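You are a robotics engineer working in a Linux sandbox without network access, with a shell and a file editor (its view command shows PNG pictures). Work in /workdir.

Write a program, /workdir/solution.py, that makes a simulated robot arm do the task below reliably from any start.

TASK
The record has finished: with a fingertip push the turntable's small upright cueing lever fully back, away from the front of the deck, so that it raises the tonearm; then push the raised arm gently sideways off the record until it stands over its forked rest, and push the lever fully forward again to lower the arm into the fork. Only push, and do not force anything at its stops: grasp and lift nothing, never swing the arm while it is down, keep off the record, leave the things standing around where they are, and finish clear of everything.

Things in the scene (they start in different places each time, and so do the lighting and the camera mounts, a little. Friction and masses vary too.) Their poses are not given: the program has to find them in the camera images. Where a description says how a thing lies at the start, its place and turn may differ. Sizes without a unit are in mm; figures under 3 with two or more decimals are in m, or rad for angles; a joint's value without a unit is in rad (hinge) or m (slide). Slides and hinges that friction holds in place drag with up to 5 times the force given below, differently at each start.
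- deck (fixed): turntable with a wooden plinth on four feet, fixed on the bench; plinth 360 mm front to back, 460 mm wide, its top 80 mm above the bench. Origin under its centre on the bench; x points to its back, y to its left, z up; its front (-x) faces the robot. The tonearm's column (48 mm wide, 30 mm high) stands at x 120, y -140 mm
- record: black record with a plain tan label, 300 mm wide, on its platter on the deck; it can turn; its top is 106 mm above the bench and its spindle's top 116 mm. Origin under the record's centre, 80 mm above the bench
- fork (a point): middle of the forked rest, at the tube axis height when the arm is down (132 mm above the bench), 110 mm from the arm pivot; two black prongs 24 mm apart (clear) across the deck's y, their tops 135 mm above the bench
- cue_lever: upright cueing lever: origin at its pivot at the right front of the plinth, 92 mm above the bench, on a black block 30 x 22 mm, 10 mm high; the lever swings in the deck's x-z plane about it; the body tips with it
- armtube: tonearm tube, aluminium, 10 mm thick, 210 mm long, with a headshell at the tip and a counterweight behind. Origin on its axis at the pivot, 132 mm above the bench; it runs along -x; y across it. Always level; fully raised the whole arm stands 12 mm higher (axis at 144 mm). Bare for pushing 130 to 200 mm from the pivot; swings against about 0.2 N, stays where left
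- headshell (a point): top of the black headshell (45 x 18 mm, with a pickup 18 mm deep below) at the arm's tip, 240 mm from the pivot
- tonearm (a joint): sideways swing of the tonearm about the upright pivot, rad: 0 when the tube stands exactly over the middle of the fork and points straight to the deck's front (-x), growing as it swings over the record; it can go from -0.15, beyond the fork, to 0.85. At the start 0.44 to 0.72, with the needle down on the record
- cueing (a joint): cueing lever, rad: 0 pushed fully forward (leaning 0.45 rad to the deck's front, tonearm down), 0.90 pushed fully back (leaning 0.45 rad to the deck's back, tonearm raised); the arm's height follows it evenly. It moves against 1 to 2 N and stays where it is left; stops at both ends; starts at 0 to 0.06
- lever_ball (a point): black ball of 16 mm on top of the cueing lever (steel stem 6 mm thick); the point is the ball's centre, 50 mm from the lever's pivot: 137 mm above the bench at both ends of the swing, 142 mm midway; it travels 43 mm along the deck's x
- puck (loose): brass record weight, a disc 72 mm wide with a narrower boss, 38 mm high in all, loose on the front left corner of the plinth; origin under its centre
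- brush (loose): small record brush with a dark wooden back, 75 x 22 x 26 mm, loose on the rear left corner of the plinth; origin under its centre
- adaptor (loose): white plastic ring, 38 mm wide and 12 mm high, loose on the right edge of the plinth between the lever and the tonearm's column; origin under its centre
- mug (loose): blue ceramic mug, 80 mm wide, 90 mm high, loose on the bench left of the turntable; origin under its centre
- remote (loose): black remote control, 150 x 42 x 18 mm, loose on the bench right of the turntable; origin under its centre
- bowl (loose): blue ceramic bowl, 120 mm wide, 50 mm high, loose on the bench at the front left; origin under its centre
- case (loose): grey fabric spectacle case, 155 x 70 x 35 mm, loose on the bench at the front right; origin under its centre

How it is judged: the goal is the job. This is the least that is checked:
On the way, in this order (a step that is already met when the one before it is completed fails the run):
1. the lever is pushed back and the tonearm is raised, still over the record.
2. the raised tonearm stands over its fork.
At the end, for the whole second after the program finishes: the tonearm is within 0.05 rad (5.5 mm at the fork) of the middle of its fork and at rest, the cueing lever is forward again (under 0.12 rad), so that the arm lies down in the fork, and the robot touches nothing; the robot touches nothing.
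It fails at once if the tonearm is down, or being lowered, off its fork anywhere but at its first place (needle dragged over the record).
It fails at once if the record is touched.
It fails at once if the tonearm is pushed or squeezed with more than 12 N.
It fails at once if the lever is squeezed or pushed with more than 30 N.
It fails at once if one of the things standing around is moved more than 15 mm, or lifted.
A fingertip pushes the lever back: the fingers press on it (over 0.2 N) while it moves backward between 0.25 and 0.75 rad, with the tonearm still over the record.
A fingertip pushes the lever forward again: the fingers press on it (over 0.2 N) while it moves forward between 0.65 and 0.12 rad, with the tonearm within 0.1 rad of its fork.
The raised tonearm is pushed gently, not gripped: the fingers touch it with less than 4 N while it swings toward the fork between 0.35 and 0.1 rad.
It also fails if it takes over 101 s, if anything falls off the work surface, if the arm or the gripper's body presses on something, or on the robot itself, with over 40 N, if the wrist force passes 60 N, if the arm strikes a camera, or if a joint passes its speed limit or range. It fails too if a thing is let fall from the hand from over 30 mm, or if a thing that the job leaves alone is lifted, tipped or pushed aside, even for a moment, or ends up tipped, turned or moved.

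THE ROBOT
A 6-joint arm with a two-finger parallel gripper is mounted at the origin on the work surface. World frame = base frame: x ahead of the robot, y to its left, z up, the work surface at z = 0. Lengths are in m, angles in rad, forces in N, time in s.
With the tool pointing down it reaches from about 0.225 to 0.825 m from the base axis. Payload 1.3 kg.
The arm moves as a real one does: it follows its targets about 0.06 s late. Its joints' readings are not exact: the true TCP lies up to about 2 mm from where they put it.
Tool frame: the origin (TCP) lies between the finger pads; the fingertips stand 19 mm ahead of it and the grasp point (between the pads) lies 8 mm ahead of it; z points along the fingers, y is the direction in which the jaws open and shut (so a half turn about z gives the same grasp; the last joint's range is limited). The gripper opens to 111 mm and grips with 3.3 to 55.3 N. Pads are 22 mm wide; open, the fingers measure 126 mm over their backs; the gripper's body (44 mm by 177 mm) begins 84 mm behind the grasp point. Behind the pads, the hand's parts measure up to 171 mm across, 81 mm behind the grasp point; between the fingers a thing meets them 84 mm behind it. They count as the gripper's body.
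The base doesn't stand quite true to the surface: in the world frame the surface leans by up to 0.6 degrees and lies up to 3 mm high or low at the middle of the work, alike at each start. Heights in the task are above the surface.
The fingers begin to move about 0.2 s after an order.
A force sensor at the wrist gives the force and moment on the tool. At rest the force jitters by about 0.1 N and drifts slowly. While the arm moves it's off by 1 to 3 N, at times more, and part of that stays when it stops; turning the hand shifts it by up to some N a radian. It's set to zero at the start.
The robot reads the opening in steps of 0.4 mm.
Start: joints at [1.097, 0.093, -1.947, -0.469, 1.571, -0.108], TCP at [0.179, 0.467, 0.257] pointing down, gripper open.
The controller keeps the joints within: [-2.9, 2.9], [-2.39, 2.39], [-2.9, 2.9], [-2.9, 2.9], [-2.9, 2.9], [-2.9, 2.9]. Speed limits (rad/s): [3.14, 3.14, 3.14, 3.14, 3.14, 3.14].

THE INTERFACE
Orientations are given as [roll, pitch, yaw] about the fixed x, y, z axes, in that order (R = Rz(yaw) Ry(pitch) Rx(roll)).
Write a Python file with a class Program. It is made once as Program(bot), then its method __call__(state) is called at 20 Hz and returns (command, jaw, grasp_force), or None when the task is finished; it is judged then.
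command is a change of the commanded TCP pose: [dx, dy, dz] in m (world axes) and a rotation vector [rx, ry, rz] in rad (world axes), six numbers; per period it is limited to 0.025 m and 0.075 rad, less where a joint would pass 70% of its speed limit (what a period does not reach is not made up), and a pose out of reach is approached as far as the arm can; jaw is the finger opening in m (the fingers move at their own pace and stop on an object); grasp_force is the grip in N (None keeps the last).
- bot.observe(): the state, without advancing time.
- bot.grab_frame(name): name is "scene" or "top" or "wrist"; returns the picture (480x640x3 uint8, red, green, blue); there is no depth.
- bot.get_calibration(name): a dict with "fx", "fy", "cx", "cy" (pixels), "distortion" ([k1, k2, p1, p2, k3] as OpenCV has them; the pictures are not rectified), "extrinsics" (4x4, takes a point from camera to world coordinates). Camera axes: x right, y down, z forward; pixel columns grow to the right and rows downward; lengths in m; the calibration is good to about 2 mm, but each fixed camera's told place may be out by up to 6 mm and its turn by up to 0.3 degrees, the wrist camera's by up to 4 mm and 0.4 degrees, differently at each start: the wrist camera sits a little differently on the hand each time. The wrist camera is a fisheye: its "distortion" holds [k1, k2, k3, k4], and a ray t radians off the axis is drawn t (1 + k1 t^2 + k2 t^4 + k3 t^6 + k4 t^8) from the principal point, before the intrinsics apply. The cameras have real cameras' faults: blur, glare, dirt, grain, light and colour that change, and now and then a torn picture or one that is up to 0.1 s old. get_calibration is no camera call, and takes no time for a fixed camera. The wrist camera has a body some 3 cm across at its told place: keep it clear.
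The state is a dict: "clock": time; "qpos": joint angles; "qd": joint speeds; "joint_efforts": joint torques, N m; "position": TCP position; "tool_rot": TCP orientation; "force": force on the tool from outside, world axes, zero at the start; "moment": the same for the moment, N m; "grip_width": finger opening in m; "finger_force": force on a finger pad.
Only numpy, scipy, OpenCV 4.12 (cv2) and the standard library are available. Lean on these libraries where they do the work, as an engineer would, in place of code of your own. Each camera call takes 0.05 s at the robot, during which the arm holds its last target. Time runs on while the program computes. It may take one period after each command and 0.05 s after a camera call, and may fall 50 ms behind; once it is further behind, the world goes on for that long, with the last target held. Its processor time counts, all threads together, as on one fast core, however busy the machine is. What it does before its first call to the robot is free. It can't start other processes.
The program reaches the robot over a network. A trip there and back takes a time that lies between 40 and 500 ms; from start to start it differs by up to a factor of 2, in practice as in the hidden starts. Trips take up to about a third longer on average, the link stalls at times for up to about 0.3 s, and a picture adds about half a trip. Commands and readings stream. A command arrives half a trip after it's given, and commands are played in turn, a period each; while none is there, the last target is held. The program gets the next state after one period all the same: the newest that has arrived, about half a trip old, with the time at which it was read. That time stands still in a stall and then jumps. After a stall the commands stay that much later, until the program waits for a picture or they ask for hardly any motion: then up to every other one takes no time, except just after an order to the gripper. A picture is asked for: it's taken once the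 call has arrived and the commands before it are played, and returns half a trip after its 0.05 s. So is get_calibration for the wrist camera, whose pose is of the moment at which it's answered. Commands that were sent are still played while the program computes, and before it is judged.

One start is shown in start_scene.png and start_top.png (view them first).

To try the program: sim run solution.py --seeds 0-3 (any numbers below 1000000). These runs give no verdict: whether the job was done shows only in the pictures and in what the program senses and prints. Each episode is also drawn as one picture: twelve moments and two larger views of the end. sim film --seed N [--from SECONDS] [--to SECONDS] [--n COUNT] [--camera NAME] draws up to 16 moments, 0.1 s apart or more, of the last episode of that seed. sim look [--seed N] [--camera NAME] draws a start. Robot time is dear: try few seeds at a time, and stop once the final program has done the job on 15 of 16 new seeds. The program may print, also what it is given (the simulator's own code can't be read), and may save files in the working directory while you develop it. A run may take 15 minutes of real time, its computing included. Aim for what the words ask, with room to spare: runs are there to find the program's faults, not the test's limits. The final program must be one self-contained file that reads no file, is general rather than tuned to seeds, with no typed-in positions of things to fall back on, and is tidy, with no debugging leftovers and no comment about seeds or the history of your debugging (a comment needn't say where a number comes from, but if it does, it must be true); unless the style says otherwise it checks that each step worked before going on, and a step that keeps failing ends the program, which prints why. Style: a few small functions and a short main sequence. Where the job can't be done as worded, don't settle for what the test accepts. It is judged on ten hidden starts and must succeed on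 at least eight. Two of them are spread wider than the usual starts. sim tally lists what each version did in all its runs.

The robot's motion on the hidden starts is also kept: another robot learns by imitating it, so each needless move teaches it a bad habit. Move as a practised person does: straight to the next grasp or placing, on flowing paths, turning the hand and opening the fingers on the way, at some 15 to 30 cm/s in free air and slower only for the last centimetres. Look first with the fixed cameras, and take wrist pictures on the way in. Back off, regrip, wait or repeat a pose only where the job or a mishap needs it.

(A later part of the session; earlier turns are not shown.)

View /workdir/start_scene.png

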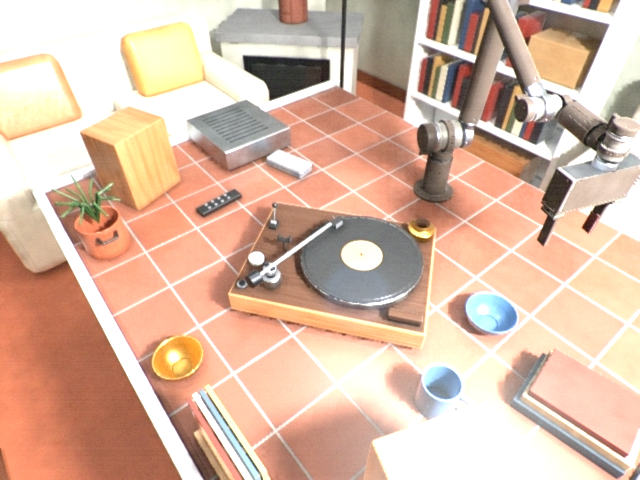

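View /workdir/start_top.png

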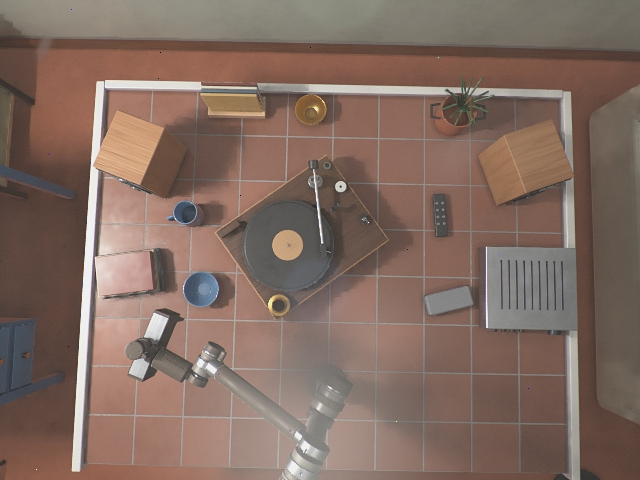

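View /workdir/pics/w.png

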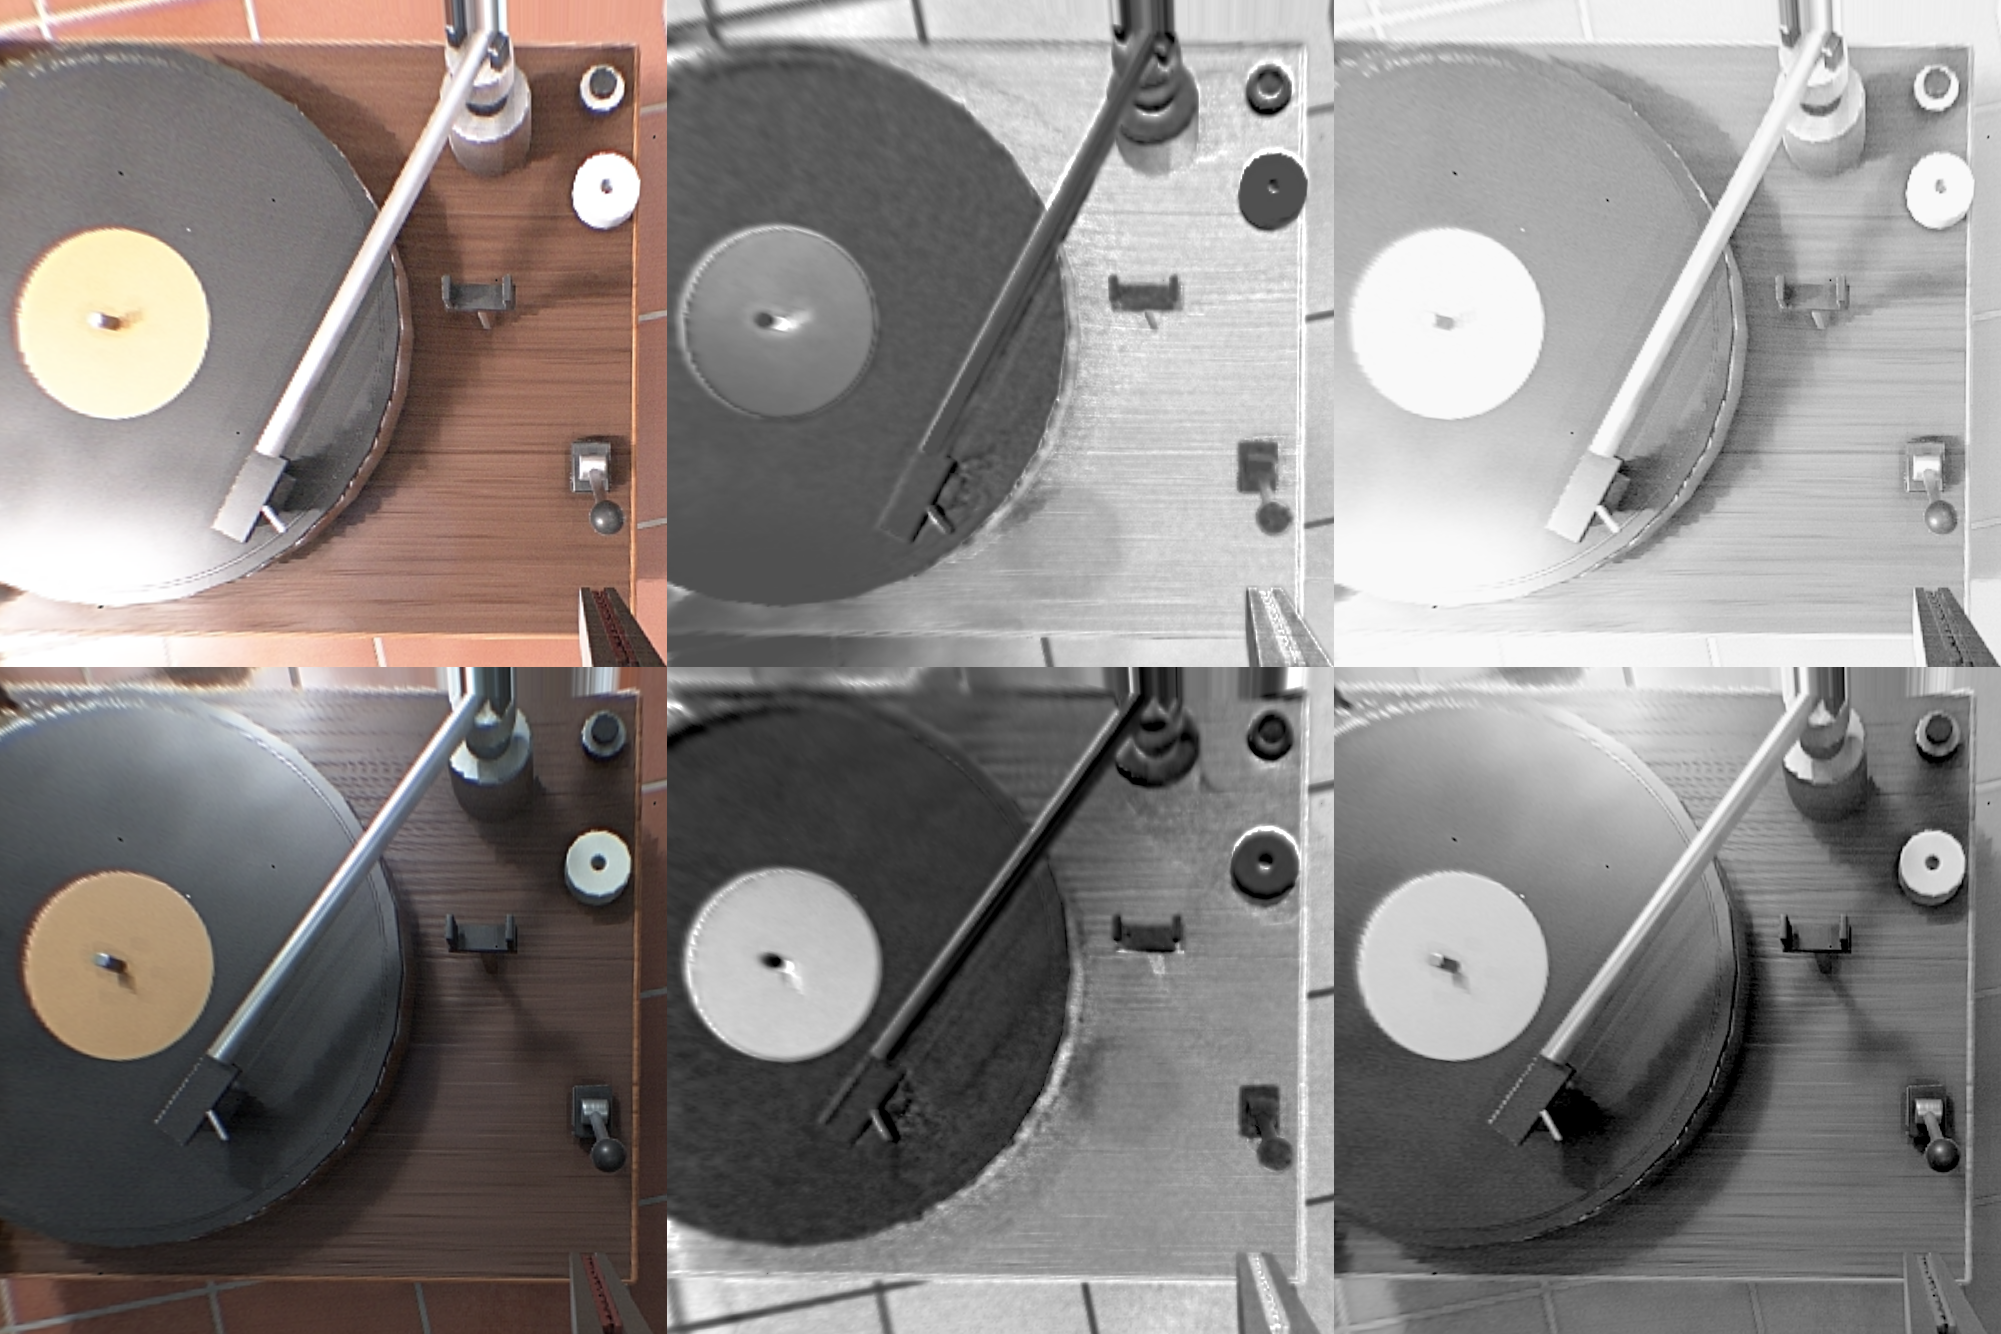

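```bash
cd /workdir; cat > part1.py <<'E'
"""Cue a turntable's tonearm up, push it over its fork and lower it, with closed fingertips.

The top camera gives the deck's rough pose. Wrist pictures give its exact pose and
show, after each push, how the lever and the tonearm stand.
"""
from collections import namedtuple

import cv2
import numpy as np
from scipy.ndimage import convolve1d, map_coordinates
from scipy.optimize import least_squares
from scipy.spatial.transform import Rotation

# The turntable's shape, in its own frame (m, rad).
RIM_X, RIM_Y, PLINTH_TOP = 0.176, 0.226, 0.080  # inner edge of the plinth's pale rim
LABEL, LABEL_RADIUS = np.array([0.0, 0.055, 0.106]), 0.050
ARM_PIVOT, ARM_LIFT, TUBE_RADIUS = np.array([0.120, -0.140, 0.132]), 0.012, 0.005
LEVER_PIVOT, LEVER_LENGTH, BALL_RADIUS = np.array([-0.075, -0.200, 0.092]), 0.050, 0.008
LEVER_BACK = 0.90

# The robot.
PERIOD = 0.05
TIP_AHEAD = 0.019  # fingertips ahead of the TCP
TIP_HALF_X, TIP_HALF_Y, TIP_TAPER = 0.011, 0.0075, 0.11  # closed fingertips

X, Y, Z = np.eye(3)
Sight = namedtuple("Sight", "deck lever swing lift")


class Failure(Exception):
    """A step did not work."""


def pose(rotation, position):
    matrix = np.eye(4)
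    matrix[:3, :3], matrix[:3, 3] = rotation.as_matrix(), position
    return matrix


def apply(matrix, points):
    return points @ matrix[:3, :3].T + matrix[:3, 3]


def xyz(x, y, z):
    return np.stack(np.broadcast_arrays(x, y, z), axis=-1).astype(float)


def unit(vectors):
    return vectors / np.linalg.norm(vectors, axis=-1, keepdims=True)


def ball_at(lever):
    lean = lever - LEVER_BACK / 2
    return LEVER_PIVOT + LEVER_LENGTH * xyz(np.sin(lean), 0, np.cos(lean))


def tube_at(swing, reach, lift):
    return ARM_PIVOT + xyz(-reach * np.cos(swing), reach * np.sin(swing), lift)


# ---------------------------------------------------------------- seeing

class View:
    """A picture in log brightness, which can be sampled at points of the world."""

    def __init__(self, picture, calibration, camera):
        self.colour = np.log(cv2.GaussianBlur(picture.astype(np.float32), (0, 0), 0.7) + 15)
        self.red, _, self.blue = cv2.split(self.colour)
        self.warmth = self.red - self.blue
        self.camera = camera
        self.distortion = np.asarray(calibration["distortion"], float)
        self.intrinsics = np.array([[calibration["fx"], 0, calibration["cx"]],
                                    [0, calibration["fy"], calibration["cy"]], [0, 0, 1]])

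    def project(self, points):
        model = cv2.fisheye if len(self.distortion) == 4 else cv2
        local = apply(np.linalg.inv(self.camera), points).reshape(-1, 1, 3)
        pixels, _ = model.projectPoints(local, np.zeros(3), np.zeros(3), self.intrinsics, self.distortion)
        return pixels.reshape(points.shape[:-1] + (2,))

    def sample(self, channel, points):
        pixels = self.project(points)
        return map_coordinates(channel, [pixels[..., 1], pixels[..., 0]], order=1, mode="nearest")

    def rays(self, points):
        return unit(points - self.camera[:3, 3])


def peak(score):
    return np.unravel_index(np.argmax(score), score.shape)


def deck_edges():
    """Points on the rim (left, front, right, back) and the label, and normals to their pale side."""
    along = np.linspace(-0.97, 0.97, 48)
    turn = np.linspace(0, 2 * np.pi, len(along), endpoint=False)
    spokes = xyz(np.cos(turn), np.sin(turn), 0)
    points = [xyz(RIM_X * along, RIM_Y, PLINTH_TOP), xyz(-RIM_X, RIM_Y * along, PLINTH_TOP),
              xyz(RIM_X * along, -RIM_Y, PLINTH_TOP), xyz(RIM_X, RIM_Y * along, PLINTH_TOP),
              LABEL + LABEL_RADIUS * spokes]
    return np.array(points), np.array(np.broadcast_arrays(Y, -X, -Y, X, -spokes))


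def find_label(view, near, reach, step):
    """Centre of the pale label on the dark record, within reach of a point."""
    half = int(0.1 / step)
    offsets = step * np.arange(-half - int(reach / step), half + int(reach / step) + 1)
    grid = xyz(near[0] + offsets[:, None], near[1] + offsets, LABEL[2])
    disc = np.float32(step * np.hypot(*np.mgrid[-half:half + 1, -half:half + 1]) < LABEL_RADIUS)
    score = cv2.matchTemplate(view.sample(view.red + view.warmth, grid), disc, cv2.TM_CCOEFF_NORMED)
    DBG['label'] = score.max()
    if score.max() < 0.6:
        raise Failure("the record's label is not to be seen")
    return grid[half:, half:][peak(score)]


def find_deck(view):
    """Rough pose of the deck from above: turn the rim about the label until it fits."""
    label = find_label(view, near=(0.5, 0.0), reach=0.45, step=0.005)
    points, normals = (part[:4] for part in deck_edges())
    bands = np.array([points + offset * normals for offset in (-0.005, 0.002, 0.009)])
    turns = Rotation.from_rotvec(np.outer(np.arange(-1.5, 1.5, 0.012), Z))
    decks = [pose(turn, label - turn.apply(LABEL)) for turn in turns]
    inside, rim, outside = view.sample(view.red, np.stack([apply(deck, bands) for deck in decks], axis=1))
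    score = np.clip(rim - (2 * inside + outside) / 3, -0.2, 0.2).mean(axis=(1, 2))
    DBG['rim'] = score.max(), score[abs(np.arange(len(score))-score.argmax())>6].max()
    if score.max() < 0.05:
        raise Failure("the plinth's rim is not to be seen")
    return decks[np.argmax(score)]


def fit_deck(view, deck):
    """Exact pose of the deck: fit its near edges to a wrist picture, in narrowing windows."""
    points, normals = (part[1:] for part in deck_edges())
    label = apply(deck, LABEL)
    rough = pose(Rotation.identity(), (find_label(view, label, 0.04, 0.002) - label) * (X + Y)) @ deck
    spread = np.array([0.01, 0.01, 0.02, 0.01, 0.01, 0.005])

    def moved(change):
        return rough @ pose(Rotation.from_rotvec(change[:3]), change[3:])

    def misses(change):
        return np.sum((view.project(apply(moved(change), points)) - found) * across, axis=-1)

    change = np.zeros(6)
    for window in (12, 6, 3):
        pixels = view.project(apply(moved(change), points))
        along = view.project(apply(moved(change), points + 1e-3 * np.cross(normals, Z))) - pixels
        across = unit(along[..., ::-1] * [1, -1])
        lines = pixels + np.arange(-window - 1, window + 1.1, 0.25)[:, None, None, None] * across
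        profile = map_coordinates(view.red, [lines[..., 1], lines[..., 0]], order=1, mode="nearest")
        rise = profile[8:] - profile[:-8]
        found = pixels + (0.25 * rise.argmax(axis=0) - window)[..., None] * across
        clear = rise.max(axis=0) > 0.08
        change = least_squares(lambda c: np.r_[misses(c)[clear], c / spread], change,
                               loss="cauchy", f_scale=window / 6, x_scale=spread, max_nfev=20).x
    share = np.mean(clear & (abs(misses(change)) < 1), axis=1)
    DBG['share'] = share; DBG['miss'] = np.array([np.median(m[c]) for m,c in zip(misses(change),clear)])
    if share.min() < 0.15 or share.mean() < 0.5:
        raise Failure("the deck's edges do not fit the wrist picture")
    return moved(change)


def find_lever(view, deck):
    """The lever's angle: where along its swing a colourless ball stands out against the wood."""
    levers = np.arange(-0.1, LEVER_BACK + 0.1, 0.01)
    centres = apply(deck, ball_at(levers))[:, None]
    sideways = unit(np.cross(view.rays(centres), deck[:3, 0]))
    turn = np.linspace(0, 2 * np.pi, 32, endpoint=False)[:, None]
    spokes = BALL_RADIUS * (np.cos(turn) * sideways + np.sin(turn) * np.cross(view.rays(centres), sideways))
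    step = view.sample(view.warmth, centres + 1.25 * spokes) - view.sample(view.warmth, centres + 0.75 * spokes)
    score = np.clip(step, -0.3, 0.3).mean(axis=1)
    DBG['ball'] = score.max(), score[abs(np.arange(len(score))-score.argmax())>15].max()
    if score.max() < 0.04:
        raise Failure("the lever's ball is not to be seen")
    return levers[np.argmax(score)]


def find_tonearm(view, deck):
    """The tonearm's swing and lift: where both sides of the bright tube fit the picture."""
    def search(swings, lifts, blur):
        axis = apply(deck, tube_at(swings[:, None, None], np.linspace(0.04, 0.2, 20), lifts[:, None]))
        sideways = unit(np.cross(view.rays(axis), axis[:, :, -1:] - axis[:, :, :1]))
        steps = [view.sample(view.blue, axis + side * (TUBE_RADIUS - blur))
                 - view.sample(view.blue, axis + side * (TUBE_RADIUS + blur)) for side in (sideways, -sideways)]
        score = np.tanh(np.array(steps) / 0.5).mean(axis=(0, 3))
        i, j = peak(score)
        return swings[i], lifts[j], score[i, j]

    swing, lift, _ = search(np.arange(-0.17, 0.87, 0.012), np.linspace(0, ARM_LIFT, 3), 0.0025)
    swing, lift, score = search(swing + np.arange(-0.03, 0.03, 0.002), lift + np.arange(-6, 7) * 0.001, 0.001)
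    DBG['tube'] = score
    if score < 0.15:
        raise Failure("the tonearm is not to be seen")
    return swing, lift


def true_mount(view):
    """The wrist camera's pose on the hand, shifted until the closed fingertips fit their image.

    The view's camera pose is given in the tool frame.
    """
    back = np.linspace(0.002, 0.03, 12)
    width = TIP_HALF_Y + TIP_TAPER * back
    end = np.linspace(-0.9, 0.9, len(back)) * TIP_HALF_Y
    outline = np.array([xyz(TIP_HALF_X, width, TIP_AHEAD - back), xyz(TIP_HALF_X, -width, TIP_AHEAD - back),
                        xyz(TIP_HALF_X, end, TIP_AHEAD)])
    normals = 0.0007 * np.array([Y, Y, X])[:, None]
    seam = xyz(TIP_HALF_X, 0, TIP_AHEAD - back)
    upward = unit(np.cross(Y, view.rays(seam[0])))
    offsets = np.arange(-0.007, 0.0071, 0.0004)[:, None]
    shifts = offsets[:, None] * upward + offsets * np.cross(view.rays(seam[0]), upward)
    outline, seam = outline + shifts[:, :, None, None], seam + shifts[:, :, None]
    steps = [view.sample(channel, outline + normals) - view.sample(channel, outline - normals)
             for channel in (view.red, 2 * view.warmth)]
    edges = np.sqrt(np.linalg.norm(np.mean(steps, axis=-1), axis=0)).sum(axis=-1)
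    left, pads, right = (view.sample(view.warmth, seam + y * Y).mean(axis=-1) for y in (-0.005, 0, 0.005))
    score = edges + 2 * (pads - np.maximum(left, right))
    DBG['tip'] = shifts[peak(score)]*1000, score.max()
    return pose(Rotation.identity(), -shifts[peak(score)]) @ view.camera
DBG = {}
E
cat > v5.py <<'E'
from part1 import *; import pickle,glob,time
np.set_printoptions(precision=4,suppress=True,linewidth=200,legacy='1.25')
def draw(img,v,deck,lever,swing,lift,tool,k=2):
    im=cv2.resize(img[...,::-1],None,fx=k,fy=k,interpolation=cv2.INTER_CUBIC)
    def dots(P,c):
        for u in v.project(P.reshape(-1,3)): cv2.circle(im,tuple(int(x) for x in (u+.5)*k),1,c,-1)
    dots(apply(deck,deck_edges()[0]),(0,255,0))
    t=np.linspace(0,6.28,12); dots(apply(deck,ball_at(lever)+.008*xyz(np.cos(t),np.sin(t),0)),(0,255,255))
    dots(apply(deck,tube_at(swing,np.linspace(0,.21,15),lift)),(0,0,255))
    dots(apply(deck,np.array([[.01,-.152,.135],[.01,-.128,.135]]+[[LEVER_PIVOT[0]+a,LEVER_PIVOT[1]+b,.09] for a in(-.015,.015) for b in(-.011,.011)])),(255,255,0))
    dots(apply(tool,np.array([[.011,s*(.0075+TIP_TAPER*b),.019-b] for s in(-1,0,1) for b in (0,.015,.03)])),(0,255,0))
    return im
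if __name__=='__main__':
  for i in range(8):
    d=pickle.load(open(f'data/start{i}.pkl','rb')); t=time.process_time(); D=find_deck(View(d['top'],d['top_cal'],d['top_cal']['extrinsics'])); print(D[:2,3],np.arctan2(D[1,0],D[0,0]),DBG,time.process_time()-t)
  I=[]
  for f in sorted(glob.glob('data/w_*')):
    D,out,log=pickle.load(open(f,'rb'))
    for k,o in enumerate(out):
      t=time.process_time()
      st=o[2];tool=pose(Rotation.from_euler('xyz',st['tool_rot']),st['position'])
      m=true_mount(View(o[0],o[1],np.linalg.inv(tool)@o[1]['extrinsics'])); v=View(o[0],o[1],tool@m)
      try:
        deck=fit_deck(v,pose(Rotation.from_rotvec(D[2]*Z),[D[0],D[1],0])); l=find_lever(v,deck); s,h=find_tonearm(v,deck)
      except Failure as e: print(e,DBG); continue
      print(apply(deck,LEVER_PIVOT),Rotation.from_matrix(deck[:3,:3]).as_rotvec(),np.array([l,s,h,time.process_time()-t]),'\n    ',DBG)
      if k in(1,2):I.append(draw(o[0],v,deck,l,s,h,tool,3)[:1000,300:1300])
  cv2.imwrite('pics/w.png',np.vstack([np.hstack(I[:2]),np.hstack(I[2:])]))
E
python3 v5.py
```

View /workdir/pics/w.png

```text
[0.5489 0.0011] -0.20399999999999885 {'label': 0.9005994, 'rim': (0.11524681, 0.031483844)} 0.15914368899999998
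[0.5589 0.0361] -0.20399999999999885 {'label': 0.9456625, 'rim': (0.103890836, 0.026820041)} 0.06118074700000009
[0.5641 0.0303] -0.10799999999999876 {'label': 0.9455186, 'rim': (0.12624681, 0.0322513)} 0.05779852799999996
[ 0.5258 -0.0342] -0.16799999999999884 {'label': 0.94990367, 'rim': (0.087860204, 0.024558688)} 0.05635354799999992
[0.5281 0.0666] 0.24000000000000155 {'label': 0.94348437, 'rim': (0.10912541, 0.025260998)} 0.05846946700000011
[0.5248 0.0209] 0.18000000000000146 {'label': 0.95424604, 'rim': (0.12635517, 0.035323482)} 0.055132958000000176
[0.5278 0.0805] -0.13199999999999878 {'label': 0.93977106, 'rim': (0.12556101, 0.032608163)} 0.05832434699999989
[0.5248 0.1659] 0.18000000000000146 {'label': 0.9629664, 'rim': (0.07879645, 0.021540418)} 0.05504756799999999
[ 0.4327 -0.1815  0.0906] [ 0.0016  0.0038 -0.2151] [ 0.03    0.482  -0.001   0.0593] 
     {'label': 0.91525257, 'rim': (0.07879645, 0.021540418), 'tip': (array([-2.0183,  0.594 , -0.8797]), 2.0202541), 'share': array([0.875 , 0.8333, 0.7708, 0.875 ]), 'miss': array([ 0.1476, -0.0689,  0.0696,  0.5806]), 'ball': (0.18689094, 0.010138671), 'tube': 0.7233941}
[ 0.4328 -0.1812  0.0902] [ 0.0087  0.0013 -0.2142] [ 0.02   0.48  -0.002  0.052] 
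     {'label': 0.85584676, 'rim': (0.07879645, 0.021540418), 'tip': (array([-2.7839,  0.198 , -1.1184]), 2.3818405), 'share': array([0.7292, 0.8542, 0.8333, 0.9583]), 'miss': array([ 0.1756, -0.0192,  0.1562,  0.3904]), 'ball': (0.21451575, 0.03215781), 'tube': 0.8388403}
[ 0.4337 -0.1816  0.0909] [ 0.01    0.0013 -0.2145] [0.01  0.48  0.    0.057] 
     {'label': 0.8008258, 'rim': (0.07879645, 0.021540418), 'tip': (array([-2.7634,  0.594 , -1.1709]), 2.4180667), 'share': array([0.5625, 0.8958, 0.7292, 0.9792]), 'miss': array([0.2533, 0.0149, 0.2541, 0.4197]), 'ball': (0.29034573, 0.0676925), 'tube': 0.7761909}
[ 0.4315 -0.1803  0.0904] [ 0.003   0.0004 -0.2185] [0.03   0.478  0.004  0.0547] 
     {'label': 0.60334504, 'rim': (0.07879645, 0.021540418), 'tip': (array([-2.7839,  0.198 , -1.1184]), 2.2497182), 'share': array([0.3958, 0.7917, 0.8958, 0.625 ]), 'miss': array([ 0.2295, -0.0201,  0.0754,  0.5119]), 'ball': (0.18111461, 0.09100939), 'tube': 0.8812453}
[ 0.4536 -0.1488  0.0915] [-0.0025  0.0072 -0.2166] [0.02   0.614  0.     0.0537] 
     {'label': 0.73976356, 'rim': (0.07879645, 0.021540418), 'tip': (array([-2.9276, -2.574 , -0.7507]), 1.843574), 'share': array([0.875 , 0.8958, 0.6875, 0.9792]), 'miss': array([ 0.1611, -0.1837,  0.2711,  0.4217]), 'ball': (0.15554002, 0.026385989), 'tube': 0.5118001}
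[ 0.453  -0.1502  0.09  ] [ 0.0054  0.0013 -0.2155] [ 0.05    0.616  -0.001   0.0524] 
     {'label': 0.87451786, 'rim': (0.07879645, 0.021540418), 'tip': (array([-1.8305, -2.97  , -0.2613]), 2.1684976), 'share': array([0.875 , 0.9167, 0.7917, 0.9792]), 'miss': array([ 0.1996, -0.2242,  0.2839,  0.2813]), 'ball': (0.23359597, 0.011371091), 'tube': 0.6632897}
[ 0.4551 -0.1507  0.0909] [ 0.0021  0.0034 -0.2162] [0.03   0.618  0.     0.0548] 
     {'label': 0.8429013, 'rim': (0.07879645, 0.021540418), 'tip': (array([-2.9481, -2.97  , -0.6982]), 1.8165367), 'share': array([0.8333, 1.    , 0.5625, 0.6667]), 'miss': array([ 0.1491, -0.1558,  0.5681,  0.5062]), 'ball': (0.20813015, 0.06507634), 'tube': 0.44465104}
[ 0.4509 -0.1484  0.0912] [-0.0003  0.0025 -0.218 ] [0.07   0.612  0.006  0.0581] 
     {'label': 0.9463604, 'rim': (0.07879645, 0.021540418), 'tip': (array([-1.4579, -2.97  , -0.1157]), 2.1738095), 'share': array([0.6875, 0.8333, 0.8542, 0.8125]), 'miss': array([0.0011, 0.0244, 0.1513, 0.5354]), 'ball': (0.23362973, 0.05310518), 'tube': 0.65958273}
```

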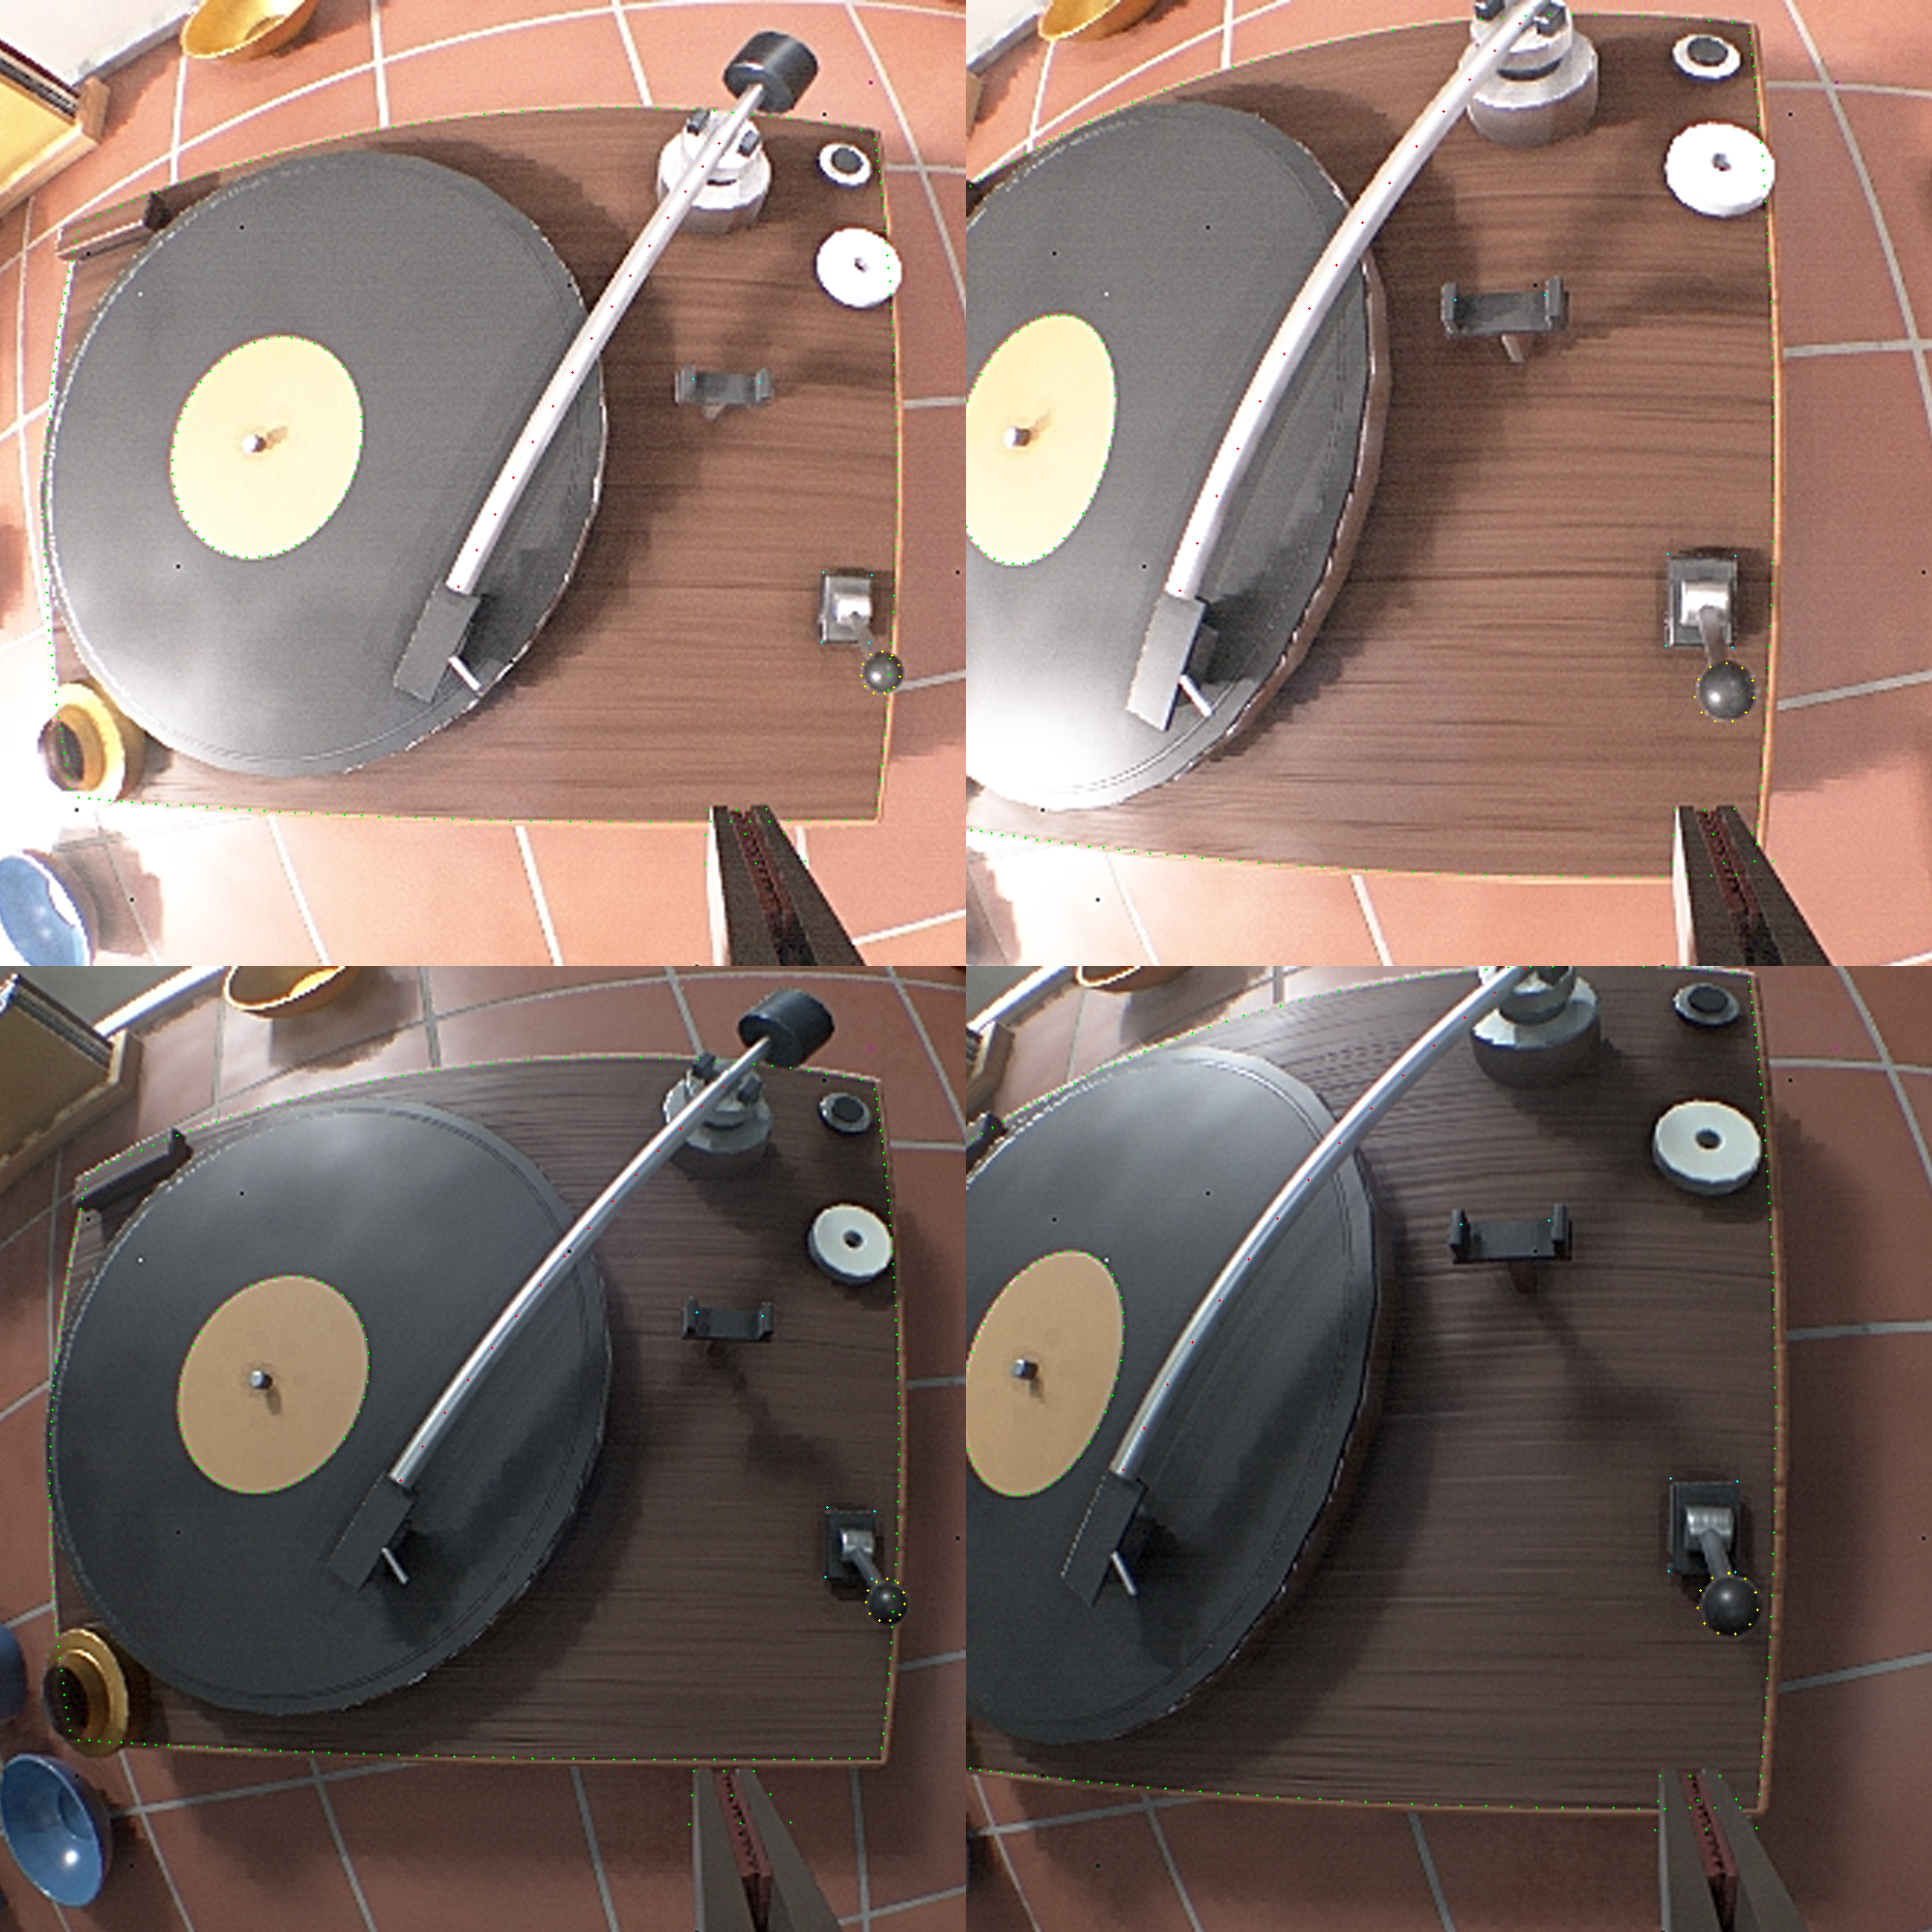

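```bash
cd /workdir; sed -i 's/0.176, 0.226, 0.080/0.1755, 0.2255, 0.080/; s/0.106\]), 0.050/0.106]), 0.0505/; s/0.0075, 0.11 /0.0075, 0.09 /; s/score.max() < 0.6:/score.max() < 0.4:/' part1.py
cat > part2.py <<'E'


# ---------------------------------------------------------------- moving
START = np.array([0.179, 0.467, 0.257]); START_YAW = 1.205
FAST, NEAR, PUSH, CREEP = 0.27, 0.15, 0.05, 0.008
PUSH_Z, CLEAR_Z, PUSH_REACH = 0.130, 0.175, 0.165

class Robot:
    def __init__(self, bot):
        self.bot = bot; self.state=None
        self.target, self.yaw = START - TIP_AHEAD * Z, START_YAW
        self.deck = self.mount = self.calibration = None

    def local(self, p): return apply(np.linalg.inv(self.deck), p)
    def tool(self, state): return pose(Rotation.from_euler("xyz", state["tool_rot"]), state["position"])

    def step(self, target, yaw):
        command = np.r_[target - self.target, 0, 0, yaw - self.yaw]
        self.target, self.yaw = target, yaw
        return command

    def move(self, *legs, blend=0.4):
        points = np.array([self.target] + [apply(self.deck, point) for point, _ in legs])
        lengths = np.linalg.norm(np.diff(points, axis=0), axis=1)
        times = np.r_[0, np.cumsum(lengths / [speed for _, speed in legs])]
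        yaws = np.interp(times, times[[0, -1]], [self.yaw, np.arctan2(self.deck[1, 0], self.deck[0, 0])])
        ticks = np.arange(PERIOD - blend / 2, times[-1] + blend / 2 + PERIOD, PERIOD)
        path = np.array([np.interp(ticks, times, values) for values in (*points.T, yaws)])
        window = np.hanning(round(blend / PERIOD) + 3)
        for *target, yaw in convolve1d(path, window / window.sum(), mode="nearest").T:
            yield self.step(np.array(target), yaw)

    def hold(self, t):
        for _ in range(round(t / PERIOD)): yield np.zeros(6)

    def look(self):
        picture = self.bot.grab_frame("wrist")
        if self.mount is None:
            self.calibration = self.bot.get_calibration("wrist")
            self.told = np.linalg.inv(self.tool(self.bot.observe())) @ self.calibration["extrinsics"]
            self.mount = true_mount(View(picture, self.calibration, self.told)); print(DBG['tip'])
        st=self.bot.observe(); tool = self.tool(st)
        SHOTS.append(dict(img=picture,cal=self.calibration,tool=tool,mount=self.mount,told=self.told,deck=self.deck,clock=st['clock']))
        view = View(picture, self.calibration, tool @ self.mount)
        self.deck = fit_deck(view, self.deck)
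        s = Sight(self.deck, find_lever(view, self.deck), *find_tonearm(view, self.deck))
        print('%.2f'%st['clock'], np.round(s[1:],3), 'tip', (self.local(apply(tool,TIP_AHEAD*Z))*1000).round(1), 'piv',(apply(self.deck,LEVER_PIVOT)*1000).round(1), DBG['share'].round(2))
        return s

def beside_ball(lever, side, gap):
    return xyz(ball_at(lever)[0] + side * (BALL_RADIUS + TIP_HALF_X + gap), LEVER_PIVOT[1], PUSH_Z)

def beside_tube(swing, side, gap):
    half = TIP_HALF_X * abs(np.sin(swing)) + (TIP_HALF_Y + 0.001) * np.cos(swing)
    p = tube_at(swing, PUSH_REACH, 0) + side * (TUBE_RADIUS + half + gap) * xyz(np.sin(swing), np.cos(swing), 0)
    return p

def above(p): return xyz(p[0], p[1], CLEAR_Z)

def job(r):
    c = r.bot.get_calibration("top")
    r.deck = find_deck(View(r.bot.grab_frame("top"), c, c["extrinsics"]))
    yield from r.move((above(beside_ball(0, -1, 0.02)), FAST), blend=0.8)
    yield from r.hold(.2)
    s = r.look()
    yield from r.move((beside_ball(0, -1, 0.01), NEAR), (beside_ball(.9, -1, 0.005), PUSH), (beside_ball(.9, -1, -0.003), CREEP))
    yield from r.hold(.5)
    s = r.look()
    if s.lever < .75: return
    a = beside_ball(.9, -1, .008); b = beside_tube(s.swing, 1, .014)
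    yield from r.move((a, NEAR), (above(a), NEAR), (above(b), FAST), (b, NEAR), *[(beside_tube(w, 1, 0), PUSH) for w in np.linspace(s.swing, 0.0, 10)])
    yield from r.hold(.2)
    s = r.look()
    if abs(s.swing) > .04: return
    a = beside_tube(0, 1, .01); b = beside_ball(.9, 1, .012)
    yield from r.move((a, NEAR), (above(a), NEAR), (above(b), FAST), (b, NEAR), (beside_ball(0, 1, 0.005), PUSH), (beside_ball(0, 1, -0.003), CREEP))
    yield from r.hold(.5)
    try: r.look()
    except Failure as e: print(e)
    a = beside_ball(0, 1, .008)
    yield from r.move((a, NEAR), (above(a)+.03*Z, NEAR))
    r.look()

SHOTS=[];LOG=[]
class Program:
    def __init__(self, bot):
        self.robot = Robot(bot); self.steps = job(self.robot)
    def __call__(self, state):
        r=self.robot; r.state = state
        try: command = next(self.steps, None)
        except Failure as e: print(e, DBG); command=None
        LOG.append((state, r.target, r.deck))
        if command is None:
            import pickle,time; pickle.dump((SHOTS,LOG),open('data/r_%.4f.pkl'%r.bot.get_calibration('top')['extrinsics'][0,3],'wb'))
            return None
        return command, 0.0, 10.0
E
cat part1.py part2.py > dev.py; sim run dev.py --seeds 0-2; python3 -c "import matplotlib"
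```

```text
seed 0: ran (13.54 s, 0.15 s of it while the program computed)
  peaks (forces smoothed over 0.04 s; joint_speed as a share of its limit): {'wrist_N': 17.01, 'joint_speed': 0.28}
  printed:
    (array([-4.17148144,  2.17802891, -1.96339824]), np.float32(2.4751668))
    4.31 [ 0.02   0.48  -0.001] tip [-137.1 -199.8  175.8] piv [ 435.7 -180.3   91.5] [0.83 0.9  0.83 1.  ]
    7.88 [0.9   0.494 0.009] tip [ -73.1 -200.6  128.9] piv [ 435.  -180.    91.3] [0.4  0.71 0.81 0.52]
    the deck's edges do not fit the wrist picture {'label': np.float32(0.4802073), 'rim': (np.float32(0.1152794), np.float32(0.03273501)), 'tip': (array([-4.17148144,  2.17802891, -1.96339824]), np.float32(2.4751668)), 'share': array([0.75      , 0.79166667, 0.9375    , 0.14583333]), 'miss': array([ 0.11962778, -0.23586261,  0.10964739, -1.12563607]), 'ball': (np.float32(0.14832412), np.float32(0.0705793)), 'tube': np.float32(0.51119596)}
seed 1: ran (14.7 s, 0.18 s of it while the program computed)
  peaks (forces smoothed over 0.04 s; joint_speed as a share of its limit): {'wrist_N': 18.76, 'joint_speed': 0.27}
  printed:
    (array([-2.94813682, -2.97003204, -0.69813967]), np.float32(2.1144218))
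    4.56 [ 0.03   0.62  -0.001] tip [-147.7 -196.9  175.7] piv [ 455.3 -150.9   91.6] [0.81 1.   0.69 1.  ]
    8.32 [0.92  0.624 0.01 ] tip [ -72.9 -200.6  128.9] piv [ 454.6 -150.4   91.5] [0.75 0.81 0.65 1.  ]
    the deck's edges do not fit the wrist picture {'label': np.float32(0.96050525), 'rim': (np.float32(0.11045927), np.float32(0.02854762)), 'tip': (array([-2.94813682, -2.97003204, -0.69813967]), np.float32(2.1144218)), 'share': array([0.0625    , 0.75      , 0.89583333, 1.        ]), 'miss': array([ 3.52561836, -0.12991597,  0.19293765,  0.13959089]), 'ball': (np.float32(0.1699672), np.float32(0.10631099)), 'tube': np.float32(0.46651626)}
seed 2: ran (13.98 s, 0.15 s of it while the program computed)
  peaks (forces smoothed over 0.04 s; joint_speed as a share of its limit): {'wrist_N': 14.0, 'joint_speed': 0.26}
  printed:
    (array([-3.17699978, -0.19800202, -1.21139078]), np.float32(2.1499004))
    4.25 [ 0.03   0.63  -0.001] tip [-133.1 -202.9  175.9] piv [ 464.8 -158.9   91.2] [0.9  0.96 0.85 0.67]
    7.82 [0.96  0.634 0.01 ] tip [ -71.9 -200.7  129. ] piv [ 463.9 -158.1   91.2] [0.75 0.77 0.83 0.38]
    the deck's edges do not fit the wrist picture {'label': np.float32(0.67632395), 'rim': (np.float32(0.12899981), np.float32(0.032132257)), 'tip': (array([-3.17699978, -0.19800202, -1.21139078]), np.float32(2.1499004)), 'share': array([0.85416667, 0.77083333, 0.95833333, 0.14583333]), 'miss': array([ 0.10962349, -0.08742391,  0.10974184, -1.34968039]), 'ball': (np.float32(0.08627199), np.float32(0.05056244)), 'tube': np.float32(0.32017273)}
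seed 0 drawn, picture: /workdir/pics/film_13_0.png
seed 1 drawn, picture: /workdir/pics/film_13_1.png
seed 2 drawn, picture: /workdir/pics/film_13_2.png
3 run
Traceback (most recent call last):
  File "<string>", line 1, in <module>
    import matplotlib
ModuleNotFoundError: No module named 'matplotlib'
```

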